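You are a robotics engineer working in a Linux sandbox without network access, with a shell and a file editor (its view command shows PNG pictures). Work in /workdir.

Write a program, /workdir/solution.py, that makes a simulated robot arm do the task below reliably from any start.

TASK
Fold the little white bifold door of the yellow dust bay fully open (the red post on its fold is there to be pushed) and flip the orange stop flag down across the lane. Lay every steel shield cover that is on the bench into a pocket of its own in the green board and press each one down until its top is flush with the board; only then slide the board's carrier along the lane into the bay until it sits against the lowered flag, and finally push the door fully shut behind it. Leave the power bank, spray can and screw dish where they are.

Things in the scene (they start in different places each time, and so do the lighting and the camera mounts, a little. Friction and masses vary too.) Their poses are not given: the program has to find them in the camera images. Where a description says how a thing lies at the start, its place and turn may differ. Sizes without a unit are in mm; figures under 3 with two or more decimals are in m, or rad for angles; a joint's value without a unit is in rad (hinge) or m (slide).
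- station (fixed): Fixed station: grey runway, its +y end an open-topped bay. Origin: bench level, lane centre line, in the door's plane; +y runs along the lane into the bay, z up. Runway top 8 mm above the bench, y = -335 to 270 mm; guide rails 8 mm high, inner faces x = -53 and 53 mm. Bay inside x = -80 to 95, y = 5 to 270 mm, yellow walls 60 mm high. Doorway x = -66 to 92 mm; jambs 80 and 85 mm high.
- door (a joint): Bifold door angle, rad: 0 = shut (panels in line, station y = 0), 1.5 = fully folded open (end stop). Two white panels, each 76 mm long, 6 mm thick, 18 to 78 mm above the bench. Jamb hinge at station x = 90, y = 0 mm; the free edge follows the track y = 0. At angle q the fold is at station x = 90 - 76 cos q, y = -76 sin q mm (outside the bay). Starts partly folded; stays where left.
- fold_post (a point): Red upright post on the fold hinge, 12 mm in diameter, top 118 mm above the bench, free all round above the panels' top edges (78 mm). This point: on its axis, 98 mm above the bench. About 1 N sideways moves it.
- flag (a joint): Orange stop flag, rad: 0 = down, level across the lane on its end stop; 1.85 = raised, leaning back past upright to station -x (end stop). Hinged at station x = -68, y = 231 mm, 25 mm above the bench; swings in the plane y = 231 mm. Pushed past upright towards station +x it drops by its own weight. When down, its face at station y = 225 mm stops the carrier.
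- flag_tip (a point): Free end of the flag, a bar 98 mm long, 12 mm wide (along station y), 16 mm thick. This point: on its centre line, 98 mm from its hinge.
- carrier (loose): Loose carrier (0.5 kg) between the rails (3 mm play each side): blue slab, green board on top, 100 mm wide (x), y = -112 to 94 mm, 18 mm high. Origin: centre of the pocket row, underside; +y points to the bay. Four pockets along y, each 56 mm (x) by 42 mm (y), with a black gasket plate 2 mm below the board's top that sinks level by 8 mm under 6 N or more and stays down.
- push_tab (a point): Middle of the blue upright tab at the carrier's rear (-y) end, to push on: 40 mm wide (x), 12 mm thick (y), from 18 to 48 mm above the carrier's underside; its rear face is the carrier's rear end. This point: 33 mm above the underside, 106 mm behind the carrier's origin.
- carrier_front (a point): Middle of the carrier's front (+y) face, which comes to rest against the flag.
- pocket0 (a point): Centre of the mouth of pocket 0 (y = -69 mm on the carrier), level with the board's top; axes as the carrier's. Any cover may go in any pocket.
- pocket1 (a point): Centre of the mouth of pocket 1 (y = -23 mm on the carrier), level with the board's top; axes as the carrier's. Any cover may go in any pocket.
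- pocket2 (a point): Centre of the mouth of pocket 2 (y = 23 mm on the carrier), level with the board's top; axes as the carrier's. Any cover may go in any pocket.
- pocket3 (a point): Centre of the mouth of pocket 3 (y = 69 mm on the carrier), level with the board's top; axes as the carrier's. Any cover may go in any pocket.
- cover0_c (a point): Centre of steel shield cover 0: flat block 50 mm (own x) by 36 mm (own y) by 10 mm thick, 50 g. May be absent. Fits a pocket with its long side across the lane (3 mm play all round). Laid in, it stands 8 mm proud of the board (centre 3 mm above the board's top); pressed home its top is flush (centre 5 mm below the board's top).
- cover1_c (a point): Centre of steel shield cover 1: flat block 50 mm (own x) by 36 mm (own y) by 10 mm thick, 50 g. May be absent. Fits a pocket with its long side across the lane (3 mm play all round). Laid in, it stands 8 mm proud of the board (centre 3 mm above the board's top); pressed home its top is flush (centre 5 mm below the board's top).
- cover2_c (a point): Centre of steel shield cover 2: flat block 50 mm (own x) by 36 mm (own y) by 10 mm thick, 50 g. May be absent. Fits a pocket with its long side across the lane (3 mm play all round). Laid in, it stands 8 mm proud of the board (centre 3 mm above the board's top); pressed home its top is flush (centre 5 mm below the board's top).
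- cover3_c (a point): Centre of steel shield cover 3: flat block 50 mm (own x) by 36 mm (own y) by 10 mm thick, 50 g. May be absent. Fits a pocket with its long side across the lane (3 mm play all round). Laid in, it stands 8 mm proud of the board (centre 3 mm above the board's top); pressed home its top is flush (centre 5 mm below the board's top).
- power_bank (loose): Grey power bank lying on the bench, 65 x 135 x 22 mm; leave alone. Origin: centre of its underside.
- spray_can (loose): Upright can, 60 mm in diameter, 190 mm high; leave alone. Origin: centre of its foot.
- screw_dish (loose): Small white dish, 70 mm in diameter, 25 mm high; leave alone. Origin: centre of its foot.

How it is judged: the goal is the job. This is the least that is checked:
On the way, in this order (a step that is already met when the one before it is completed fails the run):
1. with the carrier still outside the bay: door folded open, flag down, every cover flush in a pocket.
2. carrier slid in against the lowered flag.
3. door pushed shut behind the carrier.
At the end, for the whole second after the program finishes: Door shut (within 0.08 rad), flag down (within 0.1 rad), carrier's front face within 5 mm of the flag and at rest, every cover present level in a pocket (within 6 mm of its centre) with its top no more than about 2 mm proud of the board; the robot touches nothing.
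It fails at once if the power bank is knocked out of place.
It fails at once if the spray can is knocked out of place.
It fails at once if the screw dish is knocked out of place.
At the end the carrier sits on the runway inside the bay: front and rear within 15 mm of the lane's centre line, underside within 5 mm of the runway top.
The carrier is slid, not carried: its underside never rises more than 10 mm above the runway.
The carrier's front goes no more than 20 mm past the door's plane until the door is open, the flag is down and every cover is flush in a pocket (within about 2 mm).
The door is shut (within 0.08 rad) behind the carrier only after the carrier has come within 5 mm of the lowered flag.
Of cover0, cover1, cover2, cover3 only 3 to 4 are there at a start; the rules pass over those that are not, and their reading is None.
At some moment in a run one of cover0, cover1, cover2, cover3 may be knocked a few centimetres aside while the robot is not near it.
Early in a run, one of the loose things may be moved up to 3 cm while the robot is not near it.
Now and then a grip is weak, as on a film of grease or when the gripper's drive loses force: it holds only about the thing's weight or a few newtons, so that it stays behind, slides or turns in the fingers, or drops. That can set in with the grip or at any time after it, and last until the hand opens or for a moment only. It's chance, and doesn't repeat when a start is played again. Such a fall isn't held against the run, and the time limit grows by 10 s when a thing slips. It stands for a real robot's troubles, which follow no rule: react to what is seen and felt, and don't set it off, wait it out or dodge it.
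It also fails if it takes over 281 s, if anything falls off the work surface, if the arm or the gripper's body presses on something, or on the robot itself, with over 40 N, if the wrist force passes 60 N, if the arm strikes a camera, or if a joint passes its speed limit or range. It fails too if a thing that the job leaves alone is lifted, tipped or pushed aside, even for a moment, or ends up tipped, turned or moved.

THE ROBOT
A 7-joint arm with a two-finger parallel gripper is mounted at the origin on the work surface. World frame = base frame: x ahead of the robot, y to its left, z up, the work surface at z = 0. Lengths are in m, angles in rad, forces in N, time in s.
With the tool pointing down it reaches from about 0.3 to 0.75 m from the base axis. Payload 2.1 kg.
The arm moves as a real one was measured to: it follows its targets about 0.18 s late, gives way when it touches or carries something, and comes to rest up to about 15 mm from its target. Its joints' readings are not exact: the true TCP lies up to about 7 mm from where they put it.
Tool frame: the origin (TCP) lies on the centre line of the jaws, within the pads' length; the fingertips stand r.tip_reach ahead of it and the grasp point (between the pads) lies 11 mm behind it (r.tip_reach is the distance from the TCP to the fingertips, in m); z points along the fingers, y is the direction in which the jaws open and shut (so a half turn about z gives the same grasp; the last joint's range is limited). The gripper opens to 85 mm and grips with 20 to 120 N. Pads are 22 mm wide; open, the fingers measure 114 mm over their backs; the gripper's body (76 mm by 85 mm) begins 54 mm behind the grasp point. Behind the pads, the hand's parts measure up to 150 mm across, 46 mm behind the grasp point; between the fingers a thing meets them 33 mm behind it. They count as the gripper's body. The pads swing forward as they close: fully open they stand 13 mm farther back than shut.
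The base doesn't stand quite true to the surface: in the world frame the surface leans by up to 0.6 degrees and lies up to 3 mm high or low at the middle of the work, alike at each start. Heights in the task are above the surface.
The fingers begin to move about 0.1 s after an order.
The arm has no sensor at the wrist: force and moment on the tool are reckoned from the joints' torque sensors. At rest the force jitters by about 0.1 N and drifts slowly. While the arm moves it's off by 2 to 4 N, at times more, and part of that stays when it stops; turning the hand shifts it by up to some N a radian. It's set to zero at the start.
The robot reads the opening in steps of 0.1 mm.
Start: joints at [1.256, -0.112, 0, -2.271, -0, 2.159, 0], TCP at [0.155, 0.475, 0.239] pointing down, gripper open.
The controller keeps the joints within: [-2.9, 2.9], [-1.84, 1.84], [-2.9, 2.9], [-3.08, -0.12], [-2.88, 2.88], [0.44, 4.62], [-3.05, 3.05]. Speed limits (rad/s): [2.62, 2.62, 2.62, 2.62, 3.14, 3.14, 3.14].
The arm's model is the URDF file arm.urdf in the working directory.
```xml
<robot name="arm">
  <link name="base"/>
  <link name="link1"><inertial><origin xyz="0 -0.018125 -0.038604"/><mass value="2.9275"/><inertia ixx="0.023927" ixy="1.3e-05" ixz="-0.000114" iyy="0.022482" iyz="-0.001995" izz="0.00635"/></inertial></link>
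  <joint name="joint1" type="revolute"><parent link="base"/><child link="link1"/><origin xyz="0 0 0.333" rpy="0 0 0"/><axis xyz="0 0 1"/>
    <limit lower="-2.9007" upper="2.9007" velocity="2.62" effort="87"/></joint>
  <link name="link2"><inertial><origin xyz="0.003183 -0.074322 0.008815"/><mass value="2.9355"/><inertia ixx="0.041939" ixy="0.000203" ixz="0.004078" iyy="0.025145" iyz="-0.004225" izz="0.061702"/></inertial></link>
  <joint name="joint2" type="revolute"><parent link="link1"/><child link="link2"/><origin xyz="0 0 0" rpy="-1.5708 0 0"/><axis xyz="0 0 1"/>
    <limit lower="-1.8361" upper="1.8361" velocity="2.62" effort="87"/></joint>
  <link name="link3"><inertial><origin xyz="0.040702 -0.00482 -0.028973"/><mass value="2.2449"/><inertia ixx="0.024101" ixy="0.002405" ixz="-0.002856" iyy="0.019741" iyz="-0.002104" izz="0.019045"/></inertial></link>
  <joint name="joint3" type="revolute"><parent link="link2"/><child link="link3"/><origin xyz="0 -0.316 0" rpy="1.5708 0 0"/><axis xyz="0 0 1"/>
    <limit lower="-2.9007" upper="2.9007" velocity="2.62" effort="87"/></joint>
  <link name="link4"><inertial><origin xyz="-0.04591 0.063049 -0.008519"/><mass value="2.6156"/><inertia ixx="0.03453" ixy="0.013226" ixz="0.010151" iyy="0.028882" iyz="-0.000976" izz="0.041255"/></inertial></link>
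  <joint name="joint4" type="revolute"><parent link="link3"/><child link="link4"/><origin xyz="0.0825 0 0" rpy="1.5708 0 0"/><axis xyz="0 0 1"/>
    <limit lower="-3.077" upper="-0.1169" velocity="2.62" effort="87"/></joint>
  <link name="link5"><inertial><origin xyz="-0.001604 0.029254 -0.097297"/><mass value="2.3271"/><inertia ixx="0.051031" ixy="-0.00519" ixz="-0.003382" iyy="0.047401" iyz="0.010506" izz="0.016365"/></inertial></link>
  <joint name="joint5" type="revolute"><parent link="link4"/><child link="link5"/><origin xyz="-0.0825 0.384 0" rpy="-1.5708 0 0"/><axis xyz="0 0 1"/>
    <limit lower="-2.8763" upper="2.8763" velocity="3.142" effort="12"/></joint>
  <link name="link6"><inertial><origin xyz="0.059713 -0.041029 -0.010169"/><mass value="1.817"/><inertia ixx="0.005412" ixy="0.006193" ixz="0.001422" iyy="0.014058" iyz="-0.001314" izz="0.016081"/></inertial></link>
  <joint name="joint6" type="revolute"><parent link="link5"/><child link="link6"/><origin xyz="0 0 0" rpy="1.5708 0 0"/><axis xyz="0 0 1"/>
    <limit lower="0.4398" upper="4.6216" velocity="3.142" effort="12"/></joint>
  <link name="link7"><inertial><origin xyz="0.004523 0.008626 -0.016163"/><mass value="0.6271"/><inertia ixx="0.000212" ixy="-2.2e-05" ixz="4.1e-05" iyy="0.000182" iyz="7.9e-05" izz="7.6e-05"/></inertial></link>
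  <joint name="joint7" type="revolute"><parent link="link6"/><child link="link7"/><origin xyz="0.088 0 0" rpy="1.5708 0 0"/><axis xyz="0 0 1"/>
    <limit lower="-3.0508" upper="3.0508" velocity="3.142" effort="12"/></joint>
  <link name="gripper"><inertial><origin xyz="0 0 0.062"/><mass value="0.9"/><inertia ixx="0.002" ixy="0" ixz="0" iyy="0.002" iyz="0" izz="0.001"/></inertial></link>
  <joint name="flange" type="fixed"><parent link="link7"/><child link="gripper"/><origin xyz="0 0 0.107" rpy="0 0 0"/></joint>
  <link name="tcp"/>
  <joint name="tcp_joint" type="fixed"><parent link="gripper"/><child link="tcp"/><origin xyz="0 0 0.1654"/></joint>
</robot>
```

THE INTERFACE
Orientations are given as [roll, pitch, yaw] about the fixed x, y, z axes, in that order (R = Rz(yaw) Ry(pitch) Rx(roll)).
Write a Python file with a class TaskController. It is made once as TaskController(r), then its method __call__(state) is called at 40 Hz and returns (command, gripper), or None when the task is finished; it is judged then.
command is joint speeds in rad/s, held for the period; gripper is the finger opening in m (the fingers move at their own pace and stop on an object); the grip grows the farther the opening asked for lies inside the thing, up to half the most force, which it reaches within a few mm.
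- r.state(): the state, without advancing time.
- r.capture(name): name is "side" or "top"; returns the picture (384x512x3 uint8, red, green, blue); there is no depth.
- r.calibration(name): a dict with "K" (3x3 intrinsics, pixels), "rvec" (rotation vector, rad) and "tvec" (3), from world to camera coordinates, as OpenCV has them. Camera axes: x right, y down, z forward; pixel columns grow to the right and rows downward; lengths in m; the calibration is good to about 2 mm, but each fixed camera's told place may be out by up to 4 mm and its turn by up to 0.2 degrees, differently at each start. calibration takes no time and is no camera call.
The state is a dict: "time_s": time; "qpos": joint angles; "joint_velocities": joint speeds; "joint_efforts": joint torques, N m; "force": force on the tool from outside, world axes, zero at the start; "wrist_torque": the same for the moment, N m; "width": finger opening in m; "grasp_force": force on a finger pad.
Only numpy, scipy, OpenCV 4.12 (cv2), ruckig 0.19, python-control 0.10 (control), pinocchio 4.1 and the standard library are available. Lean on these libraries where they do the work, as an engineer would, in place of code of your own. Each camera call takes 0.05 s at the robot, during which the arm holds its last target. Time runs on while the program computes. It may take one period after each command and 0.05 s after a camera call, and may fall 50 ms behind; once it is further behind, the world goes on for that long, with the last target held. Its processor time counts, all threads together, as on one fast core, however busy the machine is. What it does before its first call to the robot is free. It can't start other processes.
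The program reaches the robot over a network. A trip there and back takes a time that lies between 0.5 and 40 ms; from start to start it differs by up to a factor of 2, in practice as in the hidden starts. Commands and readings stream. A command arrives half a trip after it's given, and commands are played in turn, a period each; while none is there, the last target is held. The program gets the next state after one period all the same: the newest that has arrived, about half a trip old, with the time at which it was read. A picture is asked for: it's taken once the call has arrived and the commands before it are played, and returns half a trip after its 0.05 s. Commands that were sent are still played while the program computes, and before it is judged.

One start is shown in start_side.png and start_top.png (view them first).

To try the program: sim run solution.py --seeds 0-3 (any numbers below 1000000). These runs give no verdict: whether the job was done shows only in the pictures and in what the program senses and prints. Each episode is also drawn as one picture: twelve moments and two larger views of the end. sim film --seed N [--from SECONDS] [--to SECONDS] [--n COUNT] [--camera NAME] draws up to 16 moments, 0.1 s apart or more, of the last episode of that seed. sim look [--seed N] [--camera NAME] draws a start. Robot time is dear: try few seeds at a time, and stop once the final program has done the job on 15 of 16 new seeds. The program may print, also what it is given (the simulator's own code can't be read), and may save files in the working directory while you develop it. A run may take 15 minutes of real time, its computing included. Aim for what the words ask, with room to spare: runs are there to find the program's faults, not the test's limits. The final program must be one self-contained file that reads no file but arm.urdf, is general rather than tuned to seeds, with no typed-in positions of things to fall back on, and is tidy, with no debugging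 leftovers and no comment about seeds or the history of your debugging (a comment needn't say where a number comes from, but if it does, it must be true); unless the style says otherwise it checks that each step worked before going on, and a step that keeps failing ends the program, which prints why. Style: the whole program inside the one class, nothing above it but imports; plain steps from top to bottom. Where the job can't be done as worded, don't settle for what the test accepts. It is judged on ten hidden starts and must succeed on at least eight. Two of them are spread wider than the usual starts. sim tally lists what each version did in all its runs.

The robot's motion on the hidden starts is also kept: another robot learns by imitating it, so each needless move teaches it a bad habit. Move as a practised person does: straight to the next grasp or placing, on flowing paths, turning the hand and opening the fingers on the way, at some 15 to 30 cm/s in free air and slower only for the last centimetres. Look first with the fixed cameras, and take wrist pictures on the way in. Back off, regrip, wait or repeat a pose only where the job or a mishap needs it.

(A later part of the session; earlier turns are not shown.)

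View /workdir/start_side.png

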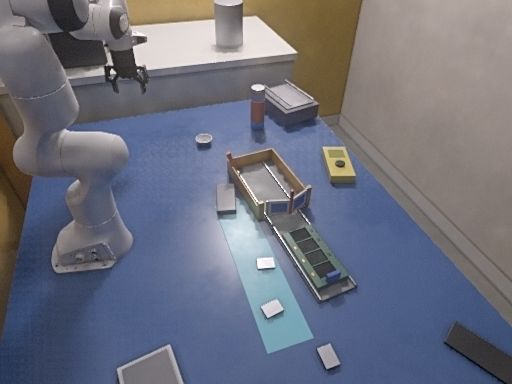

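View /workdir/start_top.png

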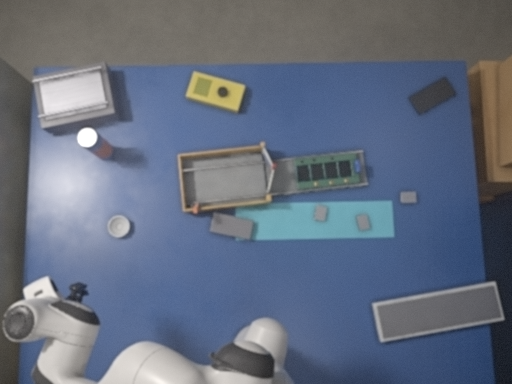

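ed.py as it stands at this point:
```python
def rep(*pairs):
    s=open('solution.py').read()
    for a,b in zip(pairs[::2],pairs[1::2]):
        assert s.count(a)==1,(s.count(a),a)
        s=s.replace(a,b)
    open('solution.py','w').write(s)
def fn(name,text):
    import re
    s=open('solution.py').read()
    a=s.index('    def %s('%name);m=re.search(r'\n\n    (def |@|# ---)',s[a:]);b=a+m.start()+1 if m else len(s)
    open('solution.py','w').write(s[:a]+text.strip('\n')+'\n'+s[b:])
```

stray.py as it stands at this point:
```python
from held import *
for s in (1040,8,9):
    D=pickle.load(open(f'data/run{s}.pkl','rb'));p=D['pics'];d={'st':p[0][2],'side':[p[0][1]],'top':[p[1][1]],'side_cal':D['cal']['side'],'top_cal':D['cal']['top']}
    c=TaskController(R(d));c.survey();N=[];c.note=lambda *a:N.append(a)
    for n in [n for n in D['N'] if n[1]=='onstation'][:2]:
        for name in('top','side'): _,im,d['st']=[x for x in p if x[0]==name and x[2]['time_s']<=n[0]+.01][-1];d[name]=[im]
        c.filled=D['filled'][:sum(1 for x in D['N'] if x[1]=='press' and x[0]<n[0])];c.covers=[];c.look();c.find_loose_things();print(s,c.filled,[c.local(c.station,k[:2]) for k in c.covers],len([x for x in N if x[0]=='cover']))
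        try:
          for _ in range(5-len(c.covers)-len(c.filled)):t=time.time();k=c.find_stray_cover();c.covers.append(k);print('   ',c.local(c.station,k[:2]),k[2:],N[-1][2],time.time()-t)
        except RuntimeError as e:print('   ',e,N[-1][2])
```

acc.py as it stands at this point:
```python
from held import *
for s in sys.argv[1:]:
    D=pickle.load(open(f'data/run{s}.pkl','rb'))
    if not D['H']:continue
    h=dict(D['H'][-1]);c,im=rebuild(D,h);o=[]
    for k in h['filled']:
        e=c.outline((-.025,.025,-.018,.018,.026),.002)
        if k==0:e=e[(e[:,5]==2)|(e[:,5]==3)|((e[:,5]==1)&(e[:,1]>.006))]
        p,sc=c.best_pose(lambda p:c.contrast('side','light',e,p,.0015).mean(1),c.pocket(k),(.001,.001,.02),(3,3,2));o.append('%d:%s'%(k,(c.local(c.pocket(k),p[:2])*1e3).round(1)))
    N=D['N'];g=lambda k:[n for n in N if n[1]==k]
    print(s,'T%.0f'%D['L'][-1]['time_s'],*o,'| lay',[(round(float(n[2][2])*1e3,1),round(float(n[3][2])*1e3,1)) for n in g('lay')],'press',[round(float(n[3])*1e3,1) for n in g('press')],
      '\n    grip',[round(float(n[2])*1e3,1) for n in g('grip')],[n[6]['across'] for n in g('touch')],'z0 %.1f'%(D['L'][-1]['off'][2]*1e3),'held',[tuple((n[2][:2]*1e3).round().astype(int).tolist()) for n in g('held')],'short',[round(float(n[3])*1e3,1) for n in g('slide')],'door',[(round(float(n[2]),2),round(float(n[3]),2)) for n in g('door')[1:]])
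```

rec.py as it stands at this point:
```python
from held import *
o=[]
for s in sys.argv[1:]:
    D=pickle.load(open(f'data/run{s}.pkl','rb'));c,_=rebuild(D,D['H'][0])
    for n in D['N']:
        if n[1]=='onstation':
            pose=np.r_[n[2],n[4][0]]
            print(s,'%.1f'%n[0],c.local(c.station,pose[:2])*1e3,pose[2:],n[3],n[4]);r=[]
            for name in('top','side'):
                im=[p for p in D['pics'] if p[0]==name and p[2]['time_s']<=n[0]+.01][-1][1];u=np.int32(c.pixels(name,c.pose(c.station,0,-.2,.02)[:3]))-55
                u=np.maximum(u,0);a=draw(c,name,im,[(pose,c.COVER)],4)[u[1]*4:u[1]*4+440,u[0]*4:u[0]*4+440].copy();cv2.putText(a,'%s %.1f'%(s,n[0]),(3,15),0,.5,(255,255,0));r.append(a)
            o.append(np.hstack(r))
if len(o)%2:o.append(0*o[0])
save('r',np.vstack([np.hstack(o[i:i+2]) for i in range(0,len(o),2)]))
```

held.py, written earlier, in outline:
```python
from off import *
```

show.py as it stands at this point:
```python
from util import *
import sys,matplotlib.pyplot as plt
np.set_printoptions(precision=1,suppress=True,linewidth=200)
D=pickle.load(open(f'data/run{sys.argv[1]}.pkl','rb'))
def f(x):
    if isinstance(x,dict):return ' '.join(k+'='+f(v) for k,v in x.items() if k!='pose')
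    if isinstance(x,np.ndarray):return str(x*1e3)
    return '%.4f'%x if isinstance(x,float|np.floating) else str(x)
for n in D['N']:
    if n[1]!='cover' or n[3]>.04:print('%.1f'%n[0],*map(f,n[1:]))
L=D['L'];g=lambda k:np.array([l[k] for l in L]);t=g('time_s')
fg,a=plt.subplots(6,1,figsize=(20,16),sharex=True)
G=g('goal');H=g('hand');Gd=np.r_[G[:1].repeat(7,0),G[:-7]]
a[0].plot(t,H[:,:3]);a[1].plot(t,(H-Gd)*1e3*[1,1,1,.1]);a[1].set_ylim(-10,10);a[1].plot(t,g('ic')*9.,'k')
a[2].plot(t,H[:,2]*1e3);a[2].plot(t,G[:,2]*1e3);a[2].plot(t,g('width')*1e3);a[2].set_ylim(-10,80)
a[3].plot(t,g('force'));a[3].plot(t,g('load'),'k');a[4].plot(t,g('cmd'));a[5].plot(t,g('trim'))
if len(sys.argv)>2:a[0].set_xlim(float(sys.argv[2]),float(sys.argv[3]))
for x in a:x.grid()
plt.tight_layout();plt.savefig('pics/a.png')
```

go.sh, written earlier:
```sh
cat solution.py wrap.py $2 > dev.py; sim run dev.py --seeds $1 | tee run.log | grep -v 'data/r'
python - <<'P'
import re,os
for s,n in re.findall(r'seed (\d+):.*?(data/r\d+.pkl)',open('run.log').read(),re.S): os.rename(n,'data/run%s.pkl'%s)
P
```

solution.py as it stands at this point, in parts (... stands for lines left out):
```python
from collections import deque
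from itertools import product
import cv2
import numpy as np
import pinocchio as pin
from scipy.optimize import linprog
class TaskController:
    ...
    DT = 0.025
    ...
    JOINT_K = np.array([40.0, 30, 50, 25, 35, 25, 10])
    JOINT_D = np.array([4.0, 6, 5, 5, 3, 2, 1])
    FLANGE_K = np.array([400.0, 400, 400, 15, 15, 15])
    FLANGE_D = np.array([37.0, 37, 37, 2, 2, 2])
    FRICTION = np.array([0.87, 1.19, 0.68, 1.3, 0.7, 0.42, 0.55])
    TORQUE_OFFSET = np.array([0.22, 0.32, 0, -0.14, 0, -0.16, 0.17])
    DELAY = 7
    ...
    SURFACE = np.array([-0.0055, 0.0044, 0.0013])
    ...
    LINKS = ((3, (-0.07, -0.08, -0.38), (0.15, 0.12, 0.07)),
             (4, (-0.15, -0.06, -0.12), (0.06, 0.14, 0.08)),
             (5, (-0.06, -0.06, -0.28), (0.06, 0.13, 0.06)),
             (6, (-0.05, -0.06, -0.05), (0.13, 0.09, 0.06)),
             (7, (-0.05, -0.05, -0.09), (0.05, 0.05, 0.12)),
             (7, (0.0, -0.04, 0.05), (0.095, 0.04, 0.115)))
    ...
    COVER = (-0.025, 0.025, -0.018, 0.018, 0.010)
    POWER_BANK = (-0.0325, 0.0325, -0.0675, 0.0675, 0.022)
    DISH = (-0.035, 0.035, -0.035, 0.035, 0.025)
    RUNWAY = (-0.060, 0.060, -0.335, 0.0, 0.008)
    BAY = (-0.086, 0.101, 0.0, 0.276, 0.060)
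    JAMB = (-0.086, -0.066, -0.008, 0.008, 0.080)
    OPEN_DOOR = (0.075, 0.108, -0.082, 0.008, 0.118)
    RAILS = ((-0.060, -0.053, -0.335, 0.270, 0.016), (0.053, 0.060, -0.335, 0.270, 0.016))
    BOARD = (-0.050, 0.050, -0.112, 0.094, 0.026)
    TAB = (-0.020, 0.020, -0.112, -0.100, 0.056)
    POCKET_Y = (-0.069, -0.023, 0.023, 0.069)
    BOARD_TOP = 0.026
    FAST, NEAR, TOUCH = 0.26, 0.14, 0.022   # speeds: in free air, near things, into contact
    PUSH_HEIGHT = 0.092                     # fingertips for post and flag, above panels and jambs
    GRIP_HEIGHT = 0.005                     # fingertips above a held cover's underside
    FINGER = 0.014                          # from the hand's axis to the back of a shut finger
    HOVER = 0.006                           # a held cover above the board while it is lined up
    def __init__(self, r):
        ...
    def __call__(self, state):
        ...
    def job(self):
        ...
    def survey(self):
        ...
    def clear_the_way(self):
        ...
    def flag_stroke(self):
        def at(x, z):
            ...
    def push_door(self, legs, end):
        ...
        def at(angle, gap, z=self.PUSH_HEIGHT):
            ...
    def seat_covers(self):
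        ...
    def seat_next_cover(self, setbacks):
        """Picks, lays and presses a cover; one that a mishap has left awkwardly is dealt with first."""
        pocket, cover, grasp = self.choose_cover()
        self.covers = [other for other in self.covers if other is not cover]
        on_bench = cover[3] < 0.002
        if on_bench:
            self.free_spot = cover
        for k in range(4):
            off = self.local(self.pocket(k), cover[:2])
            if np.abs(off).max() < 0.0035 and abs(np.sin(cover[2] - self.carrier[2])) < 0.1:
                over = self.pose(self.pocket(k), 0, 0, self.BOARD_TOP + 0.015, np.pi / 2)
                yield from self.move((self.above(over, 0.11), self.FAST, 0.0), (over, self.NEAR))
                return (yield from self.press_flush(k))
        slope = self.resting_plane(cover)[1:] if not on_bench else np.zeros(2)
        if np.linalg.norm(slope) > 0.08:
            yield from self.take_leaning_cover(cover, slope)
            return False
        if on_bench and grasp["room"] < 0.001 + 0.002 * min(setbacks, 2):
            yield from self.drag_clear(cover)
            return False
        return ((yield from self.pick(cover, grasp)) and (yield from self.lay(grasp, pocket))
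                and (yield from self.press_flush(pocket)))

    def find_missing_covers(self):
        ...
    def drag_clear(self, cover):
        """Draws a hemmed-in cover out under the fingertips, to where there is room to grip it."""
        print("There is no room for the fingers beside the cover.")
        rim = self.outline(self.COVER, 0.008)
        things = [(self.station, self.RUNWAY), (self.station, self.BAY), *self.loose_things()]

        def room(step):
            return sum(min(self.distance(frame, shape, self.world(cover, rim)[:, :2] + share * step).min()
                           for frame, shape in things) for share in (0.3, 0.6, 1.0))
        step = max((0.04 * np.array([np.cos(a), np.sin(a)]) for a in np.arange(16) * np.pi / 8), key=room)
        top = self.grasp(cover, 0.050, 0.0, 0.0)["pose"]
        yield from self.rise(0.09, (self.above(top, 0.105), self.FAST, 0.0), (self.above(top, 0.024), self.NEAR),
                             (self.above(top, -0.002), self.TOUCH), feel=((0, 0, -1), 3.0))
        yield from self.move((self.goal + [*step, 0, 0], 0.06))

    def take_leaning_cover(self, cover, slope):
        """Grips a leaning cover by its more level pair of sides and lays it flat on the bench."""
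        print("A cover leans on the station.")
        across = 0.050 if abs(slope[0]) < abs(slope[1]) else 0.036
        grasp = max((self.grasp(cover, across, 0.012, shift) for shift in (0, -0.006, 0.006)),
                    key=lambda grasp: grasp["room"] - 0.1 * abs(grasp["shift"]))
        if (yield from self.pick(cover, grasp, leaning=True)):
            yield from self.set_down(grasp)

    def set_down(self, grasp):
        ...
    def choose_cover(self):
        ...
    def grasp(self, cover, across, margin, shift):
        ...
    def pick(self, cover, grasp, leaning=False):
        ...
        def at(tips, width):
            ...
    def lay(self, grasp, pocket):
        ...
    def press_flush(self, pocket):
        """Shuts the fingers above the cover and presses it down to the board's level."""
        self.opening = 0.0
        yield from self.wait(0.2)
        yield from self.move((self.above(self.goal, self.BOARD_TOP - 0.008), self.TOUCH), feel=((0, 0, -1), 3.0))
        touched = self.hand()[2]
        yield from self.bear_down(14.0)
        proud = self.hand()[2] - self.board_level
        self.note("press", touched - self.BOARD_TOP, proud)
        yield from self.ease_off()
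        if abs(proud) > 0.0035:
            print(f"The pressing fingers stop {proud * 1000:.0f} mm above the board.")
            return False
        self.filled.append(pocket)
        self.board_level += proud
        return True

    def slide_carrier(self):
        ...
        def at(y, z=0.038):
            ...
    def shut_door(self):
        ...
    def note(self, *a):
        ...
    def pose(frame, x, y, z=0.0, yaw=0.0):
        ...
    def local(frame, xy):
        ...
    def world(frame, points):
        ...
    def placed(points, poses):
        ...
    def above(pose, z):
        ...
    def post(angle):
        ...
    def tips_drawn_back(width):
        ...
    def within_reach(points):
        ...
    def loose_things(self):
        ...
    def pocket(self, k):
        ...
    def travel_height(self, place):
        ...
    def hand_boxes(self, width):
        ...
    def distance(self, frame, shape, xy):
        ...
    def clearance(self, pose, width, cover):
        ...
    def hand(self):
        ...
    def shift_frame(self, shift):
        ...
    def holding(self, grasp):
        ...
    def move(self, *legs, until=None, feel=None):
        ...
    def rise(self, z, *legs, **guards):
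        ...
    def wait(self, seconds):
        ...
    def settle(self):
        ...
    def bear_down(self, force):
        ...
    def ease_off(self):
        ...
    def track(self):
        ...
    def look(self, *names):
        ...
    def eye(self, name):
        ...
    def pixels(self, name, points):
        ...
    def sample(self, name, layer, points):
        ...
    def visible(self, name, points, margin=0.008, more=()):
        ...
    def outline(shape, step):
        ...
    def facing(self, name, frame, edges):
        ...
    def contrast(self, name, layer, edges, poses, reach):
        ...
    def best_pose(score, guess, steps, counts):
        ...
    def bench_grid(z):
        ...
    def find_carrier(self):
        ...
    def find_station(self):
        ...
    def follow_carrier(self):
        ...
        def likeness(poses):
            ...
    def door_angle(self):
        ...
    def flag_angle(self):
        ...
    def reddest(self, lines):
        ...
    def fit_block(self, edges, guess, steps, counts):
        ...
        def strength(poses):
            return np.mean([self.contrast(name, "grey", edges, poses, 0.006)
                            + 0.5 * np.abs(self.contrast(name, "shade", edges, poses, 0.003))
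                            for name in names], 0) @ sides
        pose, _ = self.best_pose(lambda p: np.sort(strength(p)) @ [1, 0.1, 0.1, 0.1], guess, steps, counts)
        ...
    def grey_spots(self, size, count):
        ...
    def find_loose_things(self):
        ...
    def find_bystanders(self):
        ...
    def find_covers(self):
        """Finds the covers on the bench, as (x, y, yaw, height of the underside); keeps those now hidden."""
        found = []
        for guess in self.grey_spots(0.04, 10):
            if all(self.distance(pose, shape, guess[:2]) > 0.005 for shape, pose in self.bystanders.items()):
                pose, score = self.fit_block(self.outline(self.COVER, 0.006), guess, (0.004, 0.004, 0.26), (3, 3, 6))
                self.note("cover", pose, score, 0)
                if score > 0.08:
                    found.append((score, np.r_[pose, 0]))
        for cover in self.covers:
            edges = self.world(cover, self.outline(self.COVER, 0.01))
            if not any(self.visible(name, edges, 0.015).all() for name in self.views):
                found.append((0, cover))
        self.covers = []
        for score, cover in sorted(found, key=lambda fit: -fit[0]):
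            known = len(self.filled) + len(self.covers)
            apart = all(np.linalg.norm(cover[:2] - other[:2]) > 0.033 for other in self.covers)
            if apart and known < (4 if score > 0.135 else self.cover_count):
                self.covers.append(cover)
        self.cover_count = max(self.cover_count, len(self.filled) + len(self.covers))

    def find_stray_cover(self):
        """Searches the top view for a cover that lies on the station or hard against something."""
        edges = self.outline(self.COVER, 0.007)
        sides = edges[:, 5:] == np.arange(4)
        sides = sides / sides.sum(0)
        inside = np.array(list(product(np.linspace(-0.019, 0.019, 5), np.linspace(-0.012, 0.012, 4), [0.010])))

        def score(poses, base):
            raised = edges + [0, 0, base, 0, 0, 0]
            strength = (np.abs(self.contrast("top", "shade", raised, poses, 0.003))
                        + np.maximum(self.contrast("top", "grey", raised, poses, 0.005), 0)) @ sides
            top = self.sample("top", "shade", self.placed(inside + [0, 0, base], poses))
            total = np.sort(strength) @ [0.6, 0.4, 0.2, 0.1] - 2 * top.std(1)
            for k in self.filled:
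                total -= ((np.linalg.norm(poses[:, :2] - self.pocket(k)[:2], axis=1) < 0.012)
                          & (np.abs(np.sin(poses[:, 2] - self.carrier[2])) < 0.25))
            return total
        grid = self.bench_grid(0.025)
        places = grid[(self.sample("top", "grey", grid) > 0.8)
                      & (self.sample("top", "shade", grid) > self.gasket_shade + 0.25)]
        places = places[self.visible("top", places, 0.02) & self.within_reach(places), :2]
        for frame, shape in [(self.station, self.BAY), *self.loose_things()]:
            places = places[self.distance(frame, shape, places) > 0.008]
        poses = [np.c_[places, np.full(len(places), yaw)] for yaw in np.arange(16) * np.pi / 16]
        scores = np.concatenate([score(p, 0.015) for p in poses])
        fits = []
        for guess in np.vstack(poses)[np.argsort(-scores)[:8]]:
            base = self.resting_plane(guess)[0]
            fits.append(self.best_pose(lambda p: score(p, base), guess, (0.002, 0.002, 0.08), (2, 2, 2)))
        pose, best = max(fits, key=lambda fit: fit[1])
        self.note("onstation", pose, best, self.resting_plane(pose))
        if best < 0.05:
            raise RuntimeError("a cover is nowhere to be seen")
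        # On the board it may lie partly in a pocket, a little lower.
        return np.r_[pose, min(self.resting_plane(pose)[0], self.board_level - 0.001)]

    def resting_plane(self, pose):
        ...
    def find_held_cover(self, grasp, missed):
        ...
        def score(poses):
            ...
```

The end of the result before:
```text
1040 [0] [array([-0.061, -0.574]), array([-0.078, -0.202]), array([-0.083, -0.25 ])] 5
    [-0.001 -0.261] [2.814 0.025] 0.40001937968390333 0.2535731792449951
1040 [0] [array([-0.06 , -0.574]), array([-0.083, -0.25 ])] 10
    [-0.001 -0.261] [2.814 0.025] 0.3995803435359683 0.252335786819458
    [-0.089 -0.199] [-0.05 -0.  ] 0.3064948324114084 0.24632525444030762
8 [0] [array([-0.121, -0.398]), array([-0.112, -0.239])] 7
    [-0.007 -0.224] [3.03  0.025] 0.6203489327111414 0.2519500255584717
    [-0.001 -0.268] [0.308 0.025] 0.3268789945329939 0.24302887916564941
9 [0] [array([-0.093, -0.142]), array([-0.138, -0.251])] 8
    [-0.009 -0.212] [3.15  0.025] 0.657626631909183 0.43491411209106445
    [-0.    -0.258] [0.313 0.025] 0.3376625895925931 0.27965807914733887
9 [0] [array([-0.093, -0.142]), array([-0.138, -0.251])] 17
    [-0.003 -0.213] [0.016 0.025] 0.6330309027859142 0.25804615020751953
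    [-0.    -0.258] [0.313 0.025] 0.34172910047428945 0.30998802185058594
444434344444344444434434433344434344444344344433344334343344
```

```bash
cd /workdir; python - <<'E'
from ed import *
rep('axis=1) < 0.012)\n                          & (np.abs(np.sin(poses[:, 2] - self.carrier[2])) < 0.25))','axis=1) < 0.014)\n                          & (np.abs(np.sin(poses[:, 2] - self.carrier[2])) < 0.7))',
'''        found = []
        for guess in self.grey_spots(0.04''','''        edges = self.outline(self.COVER, 0.006)
        found = []
        for guess in self.grey_spots(0.04''','self.fit_block(self.outline(self.COVER, 0.006), guess, (0.004','self.fit_block(edges, guess, (0.004',
'if score > 0.08:','if score > 0.08 and self.distance(self.station, self.RUNWAY, self.world(pose, edges)[:, :2]).min() > -0.004:',
'''            edges = self.world(cover, self.outline(self.COVER, 0.01))
            if not any(self.visible(name, edges, 0.015)''','''            if not any(self.visible(name, self.world(cover, edges), 0.015)''')
E
python stray.py; (python off.py 0 20; python off.py 100 140) | sed 's/.*flag [0-9.]* \([0-9]\).*/\1/' | tr -d '\n'; echo
cat >> lean.py <<'E'
    PLAN=[(-.085,-.2,.0),(-.080,-.247,1.57),(-.005,-.06,.5),(-.045,-.06,0.)]
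    def choose_cover(s):
        if 1 not in s.done and s.done:
            s.done.add(1);s.force=True;keep=s.covers;s.covers=[max(keep,key=lambda c:abs(s.local(s.station,c[:2])[1]+.2))];r=Dev.choose_cover(s);s.covers=keep;return r
        return Dev.choose_cover(s)
    force=False
    def lay(s,g,p):
        k=1 if s.force else len(s.filled);go=s.force or k not in s.done;s.force=False
        if go:
            s.done.add(k);x,y,a=s.PLAN[k];q=s.pose(s.station,x,y,.008 if k<2 else .025,g['turn']-a)
            yield from s.rise(.1,(s.above(q,.1),.26),(s.above(q,.04),.14),(q,.03),feel=((0,0,-1),3));s.opening=g['across']+.004;yield from s.wait(.3);print('left at',s.PLAN[k]);return False
        return (yield from Dev.lay(s,g,p))
E
sed -i 's/(-.085,-.2,.0),(-.080,-.247,1.57)/(-.096,-.2,.0),(-.083,-.256,1.57)/' lean.py
bash go.sh 104 lean.py; python acc.py 104; python rec.py 104
```

View /workdir/pics/r.png

```text
1040 [0] [array([-0.061, -0.574]), array([-0.083, -0.25 ])] 5
    [-0.089 -0.2  ] [ 0.005 -0.   ] 0.3221457887866668 0.25592517852783203
    [ 0.03  -0.317] [3.105 0.022] 0.10624689693961825 0.28472042083740234
1040 [0] [array([-0.06 , -0.574]), array([-0.083, -0.25 ])] 10
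    [-0.089 -0.199] [-0.05 -0.  ] 0.3064948324114084 0.32438111305236816
    [ 0.041 -0.191] [1.466 0.025] 0.12252813466957638 0.308579683303833
8 [0] [array([-0.121, -0.398]), array([-0.112, -0.239])] 7
    [-0.007 -0.224] [3.03  0.025] 0.6203489327111414 0.262986421585083
    [-0.043 -0.313] [0.07  0.025] 0.07949702067034586 0.23861479759216309
9 [0] [array([-0.093, -0.142]), array([-0.138, -0.251])] 8
    [-0.009 -0.212] [3.15  0.025] 0.657626631909183 0.2576732635498047
    [0.055 0.54 ] [ 0.101 -0.   ] 0.13516453870705197 0.252551794052124
9 [0] [array([-0.093, -0.142]), array([-0.138, -0.251])] 17
    [-0.003 -0.213] [0.016 0.025] 0.6330309027859142 0.2546660900115967
    [0.057 0.54 ] [ 0.338 -0.   ] 0.13657447304044454 0.2692263126373291
444434344444344444434434433344434344444344344433344334343344
seed 104: ran (131.92 s, 4.28 s of it while the program computed)
  peaks (forces smoothed over 0.04 s; joint_speed as a share of its limit): {'wrist_N': 18.8, 'joint_speed': 0.58}
  printed:
    left at (-0.096, -0.2, 0.0)
    left at (-0.083, -0.256, 1.57)
    The fingers did not get down beside the cover.
    The fingers did not get down beside the cover.
    There is no room for the fingers beside the cover.
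    left at (-0.005, -0.06, 0.5)
    left at (-0.045, -0.06, 0.0)
    A cover leans on the station.
    Done.
seed 104 drawn, picture: /workdir/pics/film_81_104.png
1 run
104 T130 0:[ 1.6 -1.9] 1:[ 1.3 -1.6] 2:[-0.4 -1.3] | lay [(-2.2, -5.2), (-2.4, -5.1), (-2.7, -3.6), (-1.8, -4.8)] press [-0.2, 0.1, 0.1, 0.1] 
    grip [3.7, 2.9, 2.7, 2.3, 2.1, 1.3, 2.5, 5.8, 2.5] [0.05, 0.05, 0.05, 0.036, 0.05, 0.036, 0.05, 0.05, 0.05, 0.036, 0.05] z0 0.1 held [(-5, 5), (0, 3), (0, 3), (-1, 0)] short [1.7] door [(1.49, 0.0), (-0.0, 0.1)]
104 26.9 [ -79.336 -253.27 ] [ 1.529 -0.   ] 0.28116767291511807 [-0. -0. -0.]
104 43.6 [-128.924 -248.611] [ 1.987 -0.   ] 0.36928136222064495 [-0. -0. -0.]
104 59.4 [ -81.515 -255.819] [ 1.521 -0.   ] 0.45909646534493986 [-0. -0. -0.]
104 67.0 [ -81.515 -255.819] [ 1.521 -0.   ] 0.519660119499479 [-0. -0. -0.]
104 76.3 [ -81.359 -255.555] [ 1.524 -0.   ] 0.5215203516823904 [-0. -0. -0.]
104 76.3 [ -7.167 -58.002] [2.556 0.008] 0.17960518979600498 [ 0.008 -0.    -0.   ]
104 88.9 [ -81.525 -255.694] [ 1.521 -0.   ] 0.5288996130121606 [-0. -0. -0.]
104 98.6 [-39.812 -56.329] [0.05  0.013] 0.15309007414749692 [ 0.013 -0.2    0.026]
104 109.1 [ -82.761 -255.922] [ 1.521 -0.   ] 0.54767336123756 [-0. -0. -0.]
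```

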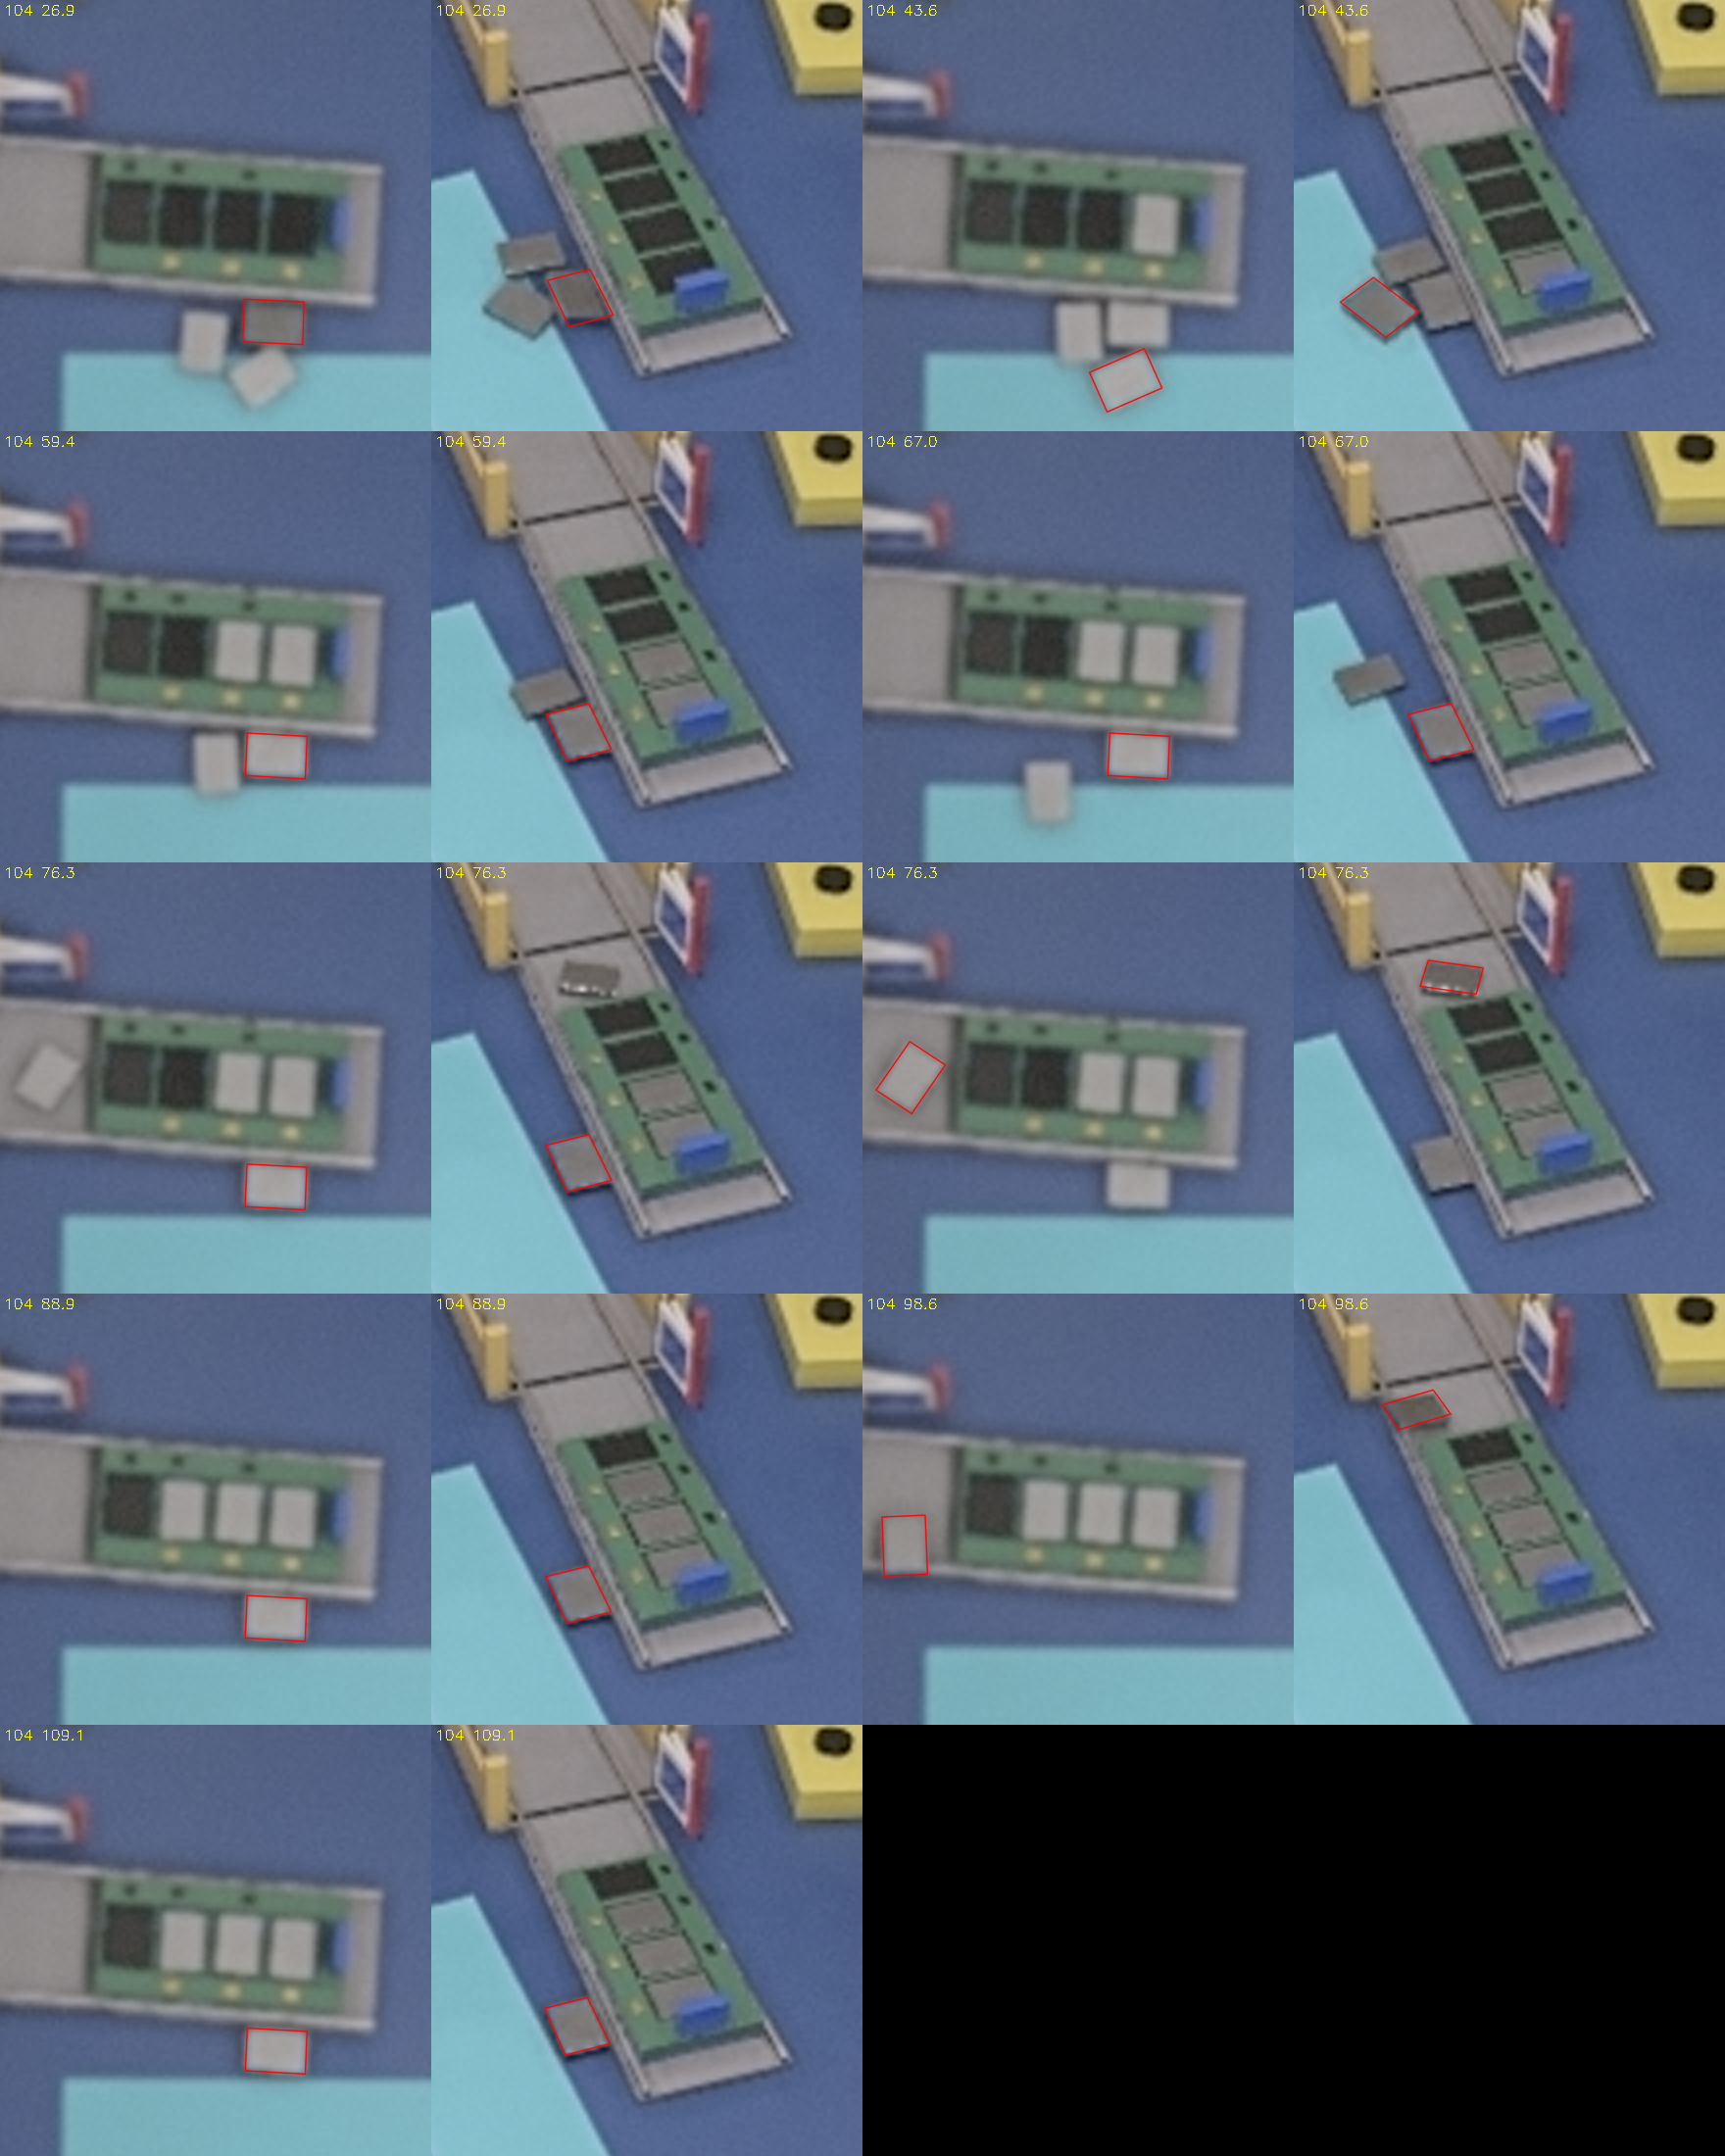

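```bash
cd /workdir; cat > miss.py <<'E'
from held import *
for s in (104,1040):
    D=pickle.load(open(f'data/run{s}.pkl','rb'));p=D['pics'];d={'st':p[0][2],'side':[p[0][1]],'top':[p[1][1]],'side_cal':D['cal']['side'],'top_cal':D['cal']['top']}
    c=TaskController(R(d));c.survey();N=[];c.note=lambda *a:N.append(a)
    for t in sorted({n[0] for n in D['N'] if n[1]=='onstation'}):
        for name in('top','side'): _,im,d['st']=[x for x in p if x[0]==name and x[2]['time_s']<=t+.01][-1];d[name]=[im]
        c.filled=D['filled'][:sum(1 for x in D['N'] if x[1]=='press' and x[0]<t)];c.covers=[];c.look();N.clear();c.find_loose_things()
        print(s,t,len(c.covers)+len(c.filled),[(tuple(np.int32(c.local(c.station,n[1][:2])*1e3).tolist()),round(float(n[2]),2)) for n in N if n[0]=='cover'])
E
python miss.py
```

```text
104 26.875 3 [((-57, -431), 0.47), ((-250, 271), -0.01), ((-101, -196), 0.25), ((116, 53), -0.13), ((-124, -248), 0.24)]
104 43.625 3 [((-279, 280), -0.05), ((115, 56), -0.11), ((-83, -255), 0.08), ((-95, -207), 0.2), ((-65, 360), 0.0)]
104 59.3667 3 [((-72, -257), 0.1), ((-94, -206), 0.24), ((-279, 280), -0.05), ((117, 51), -0.13), ((107, -7), -0.11)]
104 66.9583 3 [((-78, -254), 0.13), ((-119, -183), 0.24), ((-277, 280), -0.04), ((117, 55), -0.11), ((113, -5), -0.14)]
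104 76.2917 2 [((-73, -257), 0.12), ((-279, 280), -0.05), ((119, 51), -0.14), ((114, -3), -0.14), ((-65, 360), 0.0)]
104 88.8583 3 [((-75, -255), 0.12), ((-279, 280), -0.05), ((116, 55), -0.11), ((107, -6), -0.11), ((2, 366), 0.0)]
104 98.625 3 [((-279, 280), -0.06), ((116, 53), -0.13), ((-65, 360), 0.0), ((107, -6), -0.11), ((130, 112), -0.08)]
104 109.1333 3 [((-77, -257), 0.12), ((-279, 280), -0.05), ((117, 51), -0.14), ((107, -6), -0.11), ((130, 112), -0.07)]
1040 38.075 3 [((-60, -574), 0.45), ((-83, -250), 0.09), ((-78, -202), 0.1), ((-279, 280), -0.06), ((116, 51), -0.13)]
1040 44.9333 3 [((-60, -574), 0.45), ((-83, -250), 0.09), ((-78, -203), 0.08), ((-279, 280), -0.05), ((116, 55), -0.12)]
1040 51.9 3 [((-60, -574), 0.45), ((-83, -249), 0.09), ((-78, -199), 0.11), ((-277, 280), -0.04), ((117, 55), -0.12)]
1040 58.7917 3 [((-60, -574), 0.44), ((-83, -250), 0.09), ((-77, -199), 0.1), ((-279, 280), -0.05), ((117, 55), -0.12)]
1040 65.8 3 [((-60, -574), 0.44), ((-83, -249), 0.09), ((-77, -200), 0.12), ((-278, 280), -0.05), ((115, 56), -0.11)]
```

```bash
cd /workdir; python - <<'E'
from ed import *
rep('''            return np.mean([self.contrast(name, "grey", edges, poses, 0.006)
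                            + 0.5 * np.abs(self.contrast(name, "shade", edges, poses, 0.003))
                            for name in names], 0) @ sides
''','''            shown = np.mean([self.contrast(name, "grey", edges, poses, 0.006)
                             + 0.5 * np.abs(self.contrast(name, "shade", edges, poses, 0.003))
                             for name in names], 0) @ sides
            # A side that lies against the grey runway need not show.
            gap = self.distance(self.station, self.RUNWAY, self.placed(sides.T @ edges[:, :3], poses)[..., :2])
            return np.where(np.abs(gap - 0.004) < 0.008, np.maximum(shown, 0.25), shown)
''','''self.within_reach(places), :2]
''','''self.within_reach(places), :2]
        places = places[self.local(self.station, places)[:, 1] < self.BAY[3] / 2]
''')
E
python miss.py; (python off.py 0 20; python off.py 100 140) > o.log; sed 's/.*flag [0-9.]* \([0-9]\).*/\1/' o.log| tr -d '\n'; grep -E '\(0\.(0|1[0-5]?), |\(0\.0[0-9], ' o.log; python stray.py
```

```text
104 26.875 3 [((-57, -431), 0.47), ((-250, 271), -0.01), ((-101, -196), 0.25), ((116, 53), -0.13), ((-124, -248), 0.24)]
104 43.625 3 [((-279, 280), -0.05), ((115, 56), -0.11), ((-81, -255), 0.24), ((-90, -206), 0.21), ((-65, 360), 0.0)]
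104 59.3667 4 [((-80, -255), 0.23), ((-94, -206), 0.24), ((-279, 280), -0.05), ((117, 51), -0.13), ((87, -8), -0.09)]
104 66.9583 4 [((-80, -255), 0.23), ((-119, -183), 0.24), ((-277, 280), -0.04), ((117, 55), -0.11), ((86, -8), -0.08)]
104 76.2917 3 [((-80, -255), 0.23), ((-279, 280), -0.05), ((119, 51), -0.14), ((87, -8), -0.09), ((-65, 360), 0.0)]
104 88.8583 4 [((-80, -255), 0.23), ((-279, 280), -0.05), ((116, 55), -0.11), ((87, -8), -0.09), ((2, 366), 0.0)]
104 98.625 3 [((-279, 280), -0.06), ((116, 53), -0.13), ((-65, 360), 0.0), ((87, -8), -0.09), ((130, 112), -0.08)]
104 109.1333 4 [((-81, -256), 0.24), ((-279, 280), -0.05), ((117, 51), -0.14), ((86, -8), -0.08), ((130, 112), -0.07)]
1040 38.075 4 [((-60, -574), 0.45), ((-82, -249), 0.23), ((-88, -200), 0.23), ((-279, 280), -0.06), ((116, 51), -0.13)]
1040 44.9333 4 [((-60, -574), 0.45), ((-81, -249), 0.23), ((-88, -200), 0.23), ((-279, 280), -0.05), ((116, 55), -0.12)]
1040 51.9 4 [((-60, -574), 0.45), ((-81, -249), 0.23), ((-87, -200), 0.23), ((-277, 280), -0.04), ((117, 55), -0.12)]
1040 58.7917 4 [((-60, -574), 0.44), ((-82, -249), 0.23), ((-88, -200), 0.23), ((-279, 280), -0.05), ((117, 55), -0.12)]
1040 65.8 4 [((-60, -574), 0.44), ((-81, -250), 0.23), ((-88, -200), 0.23), ((-278, 280), -0.05), ((115, 56), -0.11)]
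4444343444443444444344344333444343444443443444333443343433449 t0.93 [ 0.595 -0.04   0.048] door 0.51 flag 1.90 4 dish 0.21 bank 0.25 [(0.29, 0.0), (0.22, 0.0), (0.22, 0.0), (0.43, 0.0), (0.05, 0.0)]
1040 [0] [array([-0.061, -0.574]), array([-0.088, -0.2  ]), array([-0.082, -0.25 ])] 5
    [ 0.03  -0.317] [3.105 0.022] 0.10624689693961825 0.4224855899810791
1040 [0] [array([-0.06 , -0.574]), array([-0.082, -0.25 ]), array([-0.088, -0.2  ])] 10
    [ 0.041 -0.191] [1.466 0.025] 0.12252813466957638 0.41465139389038086
8 [0] [array([-0.121, -0.398]), array([-0.112, -0.239])] 7
    [-0.007 -0.224] [3.03  0.025] 0.6203489327111414 0.4035835266113281
    [-0.043 -0.313] [0.07  0.025] 0.07949702067034586 0.2512664794921875
9 [0] [array([-0.093, -0.142]), array([-0.138, -0.251])] 8
    [-0.009 -0.212] [3.15  0.025] 0.657626631909183 0.3363797664642334
    [-0.042 -0.317] [0.125 0.022] 0.1355352624825069 0.3181114196777344
9 [0] [array([-0.093, -0.142]), array([-0.138, -0.251])] 17
    [-0.003 -0.213] [0.016 0.025] 0.6330309027859142 0.326005220413208
    [-0.041 -0.317] [0.105 0.021] 0.128729698743139 0.25010085105895996
```

```bash
cd /workdir; python - <<'E'
from ed import *
s=open('solution.py').read()
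a=s.index('        for k in range(4):\n            off');b=s.index('            yield from self.take_leaning_cover')
s=s[:a]+'''        for k in range(4):
            step = self.pocket(k)[:2] - cover[:2]
            if np.linalg.norm(step) < 0.009 and abs(np.sin(cover[2] - self.carrier[2])) < 0.1 and setbacks < 3:
                yield from self.drag(cover, step)
                return (yield from self.press_flush(k))
        slope = self.resting_plane(cover)[1:]
        if not on_bench and (np.linalg.norm(slope) > 0.08 or setbacks >= 3):
'''+s[b:]
a=s.index('        step = max((0.04');b=s.index('    def take_leaning_cover')
s=s[:a]+'''        steps = [0.04 * np.array([np.cos(a), np.sin(a)]) for a in np.arange(16) * np.pi / 8]
        yield from self.drag(cover, max(steps, key=room))

    def drag(self, cover, step):
        """Sets the shut fingertips on a cover and slides it by `step`."""
        top = self.grasp(cover, 0.050, 0.0, 0.0)["pose"]
        yield from self.rise(0.09, (self.above(top, 0.105), self.FAST, 0.0),
                             (self.above(top, cover[3] + 0.024), self.NEAR),
                             (self.above(top, cover[3] - 0.008), self.TOUCH), feel=((0, 0, -1), 3.0))
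        yield from self.move((self.goal + [*step, 0, 0], 0.05))

'''+s[b:]
open('solution.py','w').write(s)
rep('''        print("A cover leans on the station.")''','''        print("A cover lies askew on the station.")''',
'''        yield from self.wait(0.2)
        yield from self.move((self.above(self.goal, self.BOARD_TOP - 0.008), self.TOUCH), feel=((0, 0, -1), 3.0))
''','''        yield from self.wait(0.2)
        yield from self.move((self.above(self.goal, self.BOARD_TOP - 0.008), self.TOUCH), feel=((0, 0, -1), 3.0))
''')
E
cat > half.py <<'E'

Dev=TaskController
class TaskController(Dev):
    CAP=150
    PLAN=[(0,0),(.006,0),(0,.006),(-.005,-.003)]
    def __init__(s,r):
        s.done=set();Dev.__init__(s,r)
    def lay(s,g,p):
        k=len(s.filled)
        if k not in s.done:
            s.done.add(k);q=s.pose(s.pocket(p),*s.PLAN[k],.031,g['turn'])
            yield from s.rise(.1,(s.above(q,.1),.26),(s.above(q,.045),.14),(q,.03));yield from s.wait(.3);s.opening=g['across']+.008;yield from s.wait(.3);print('left at',s.PLAN[k])
            yield from s.move((s.above(q,.04),.1));return k>0
        return (yield from Dev.lay(s,g,p))
E
bash go.sh 129 half.py; python acc.py 129; python rec.py 129; python show.py 129 | grep -E 'press|onst'
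```

```text
seed 129: ran (89.63 s, 2.79 s of it while the program computed)
  peaks (forces smoothed over 0.04 s; joint_speed as a share of its limit): {'wrist_N': 22.47, 'joint_speed': 0.54}
  printed:
    left at (0, 0)
    left at (0.006, 0)
    The pressing fingers stop 9 mm above the board.
    left at (0, 0.006)
    The pressing fingers stop 9 mm above the board.
    left at (-0.005, -0.003)
    The pressing fingers stop 9 mm above the board.
    Done.
seed 129 drawn, picture: /workdir/pics/film_82_129.png
1 run
19.8 onstation [ 582.4 -183.6   56.3] 0.6413 [26. -0. -0.]
24.9 press 0.0052 -0.0000
33.0 press 0.0095 0.0092
36.7 onstation [ 584.3 -139.2  101.3] 0.6284 [26. -0. -0.]
41.7 press 0.0060 0.0000
50.9 press 0.0100 0.0094
54.3 onstation [576.9 -90.8 136.3] 0.6176 [26. -0. -0.]
59.3 press 0.0003 -0.0000
68.9 press 0.0097 0.0094
72.2 onstation [567.3 -52.6 151.3] 0.6360 [26. -0. -0.]
76.9 press 0.0061 0.0001
Traceback (most recent call last):
  File "/workdir/rec.py", line 4, in <module>
    D=pickle.load(open(f'data/run{s}.pkl','rb'));c,_=rebuild(D,D['H'][0])
                                                               ~~~~~~^^^
IndexError: list index out of range
```

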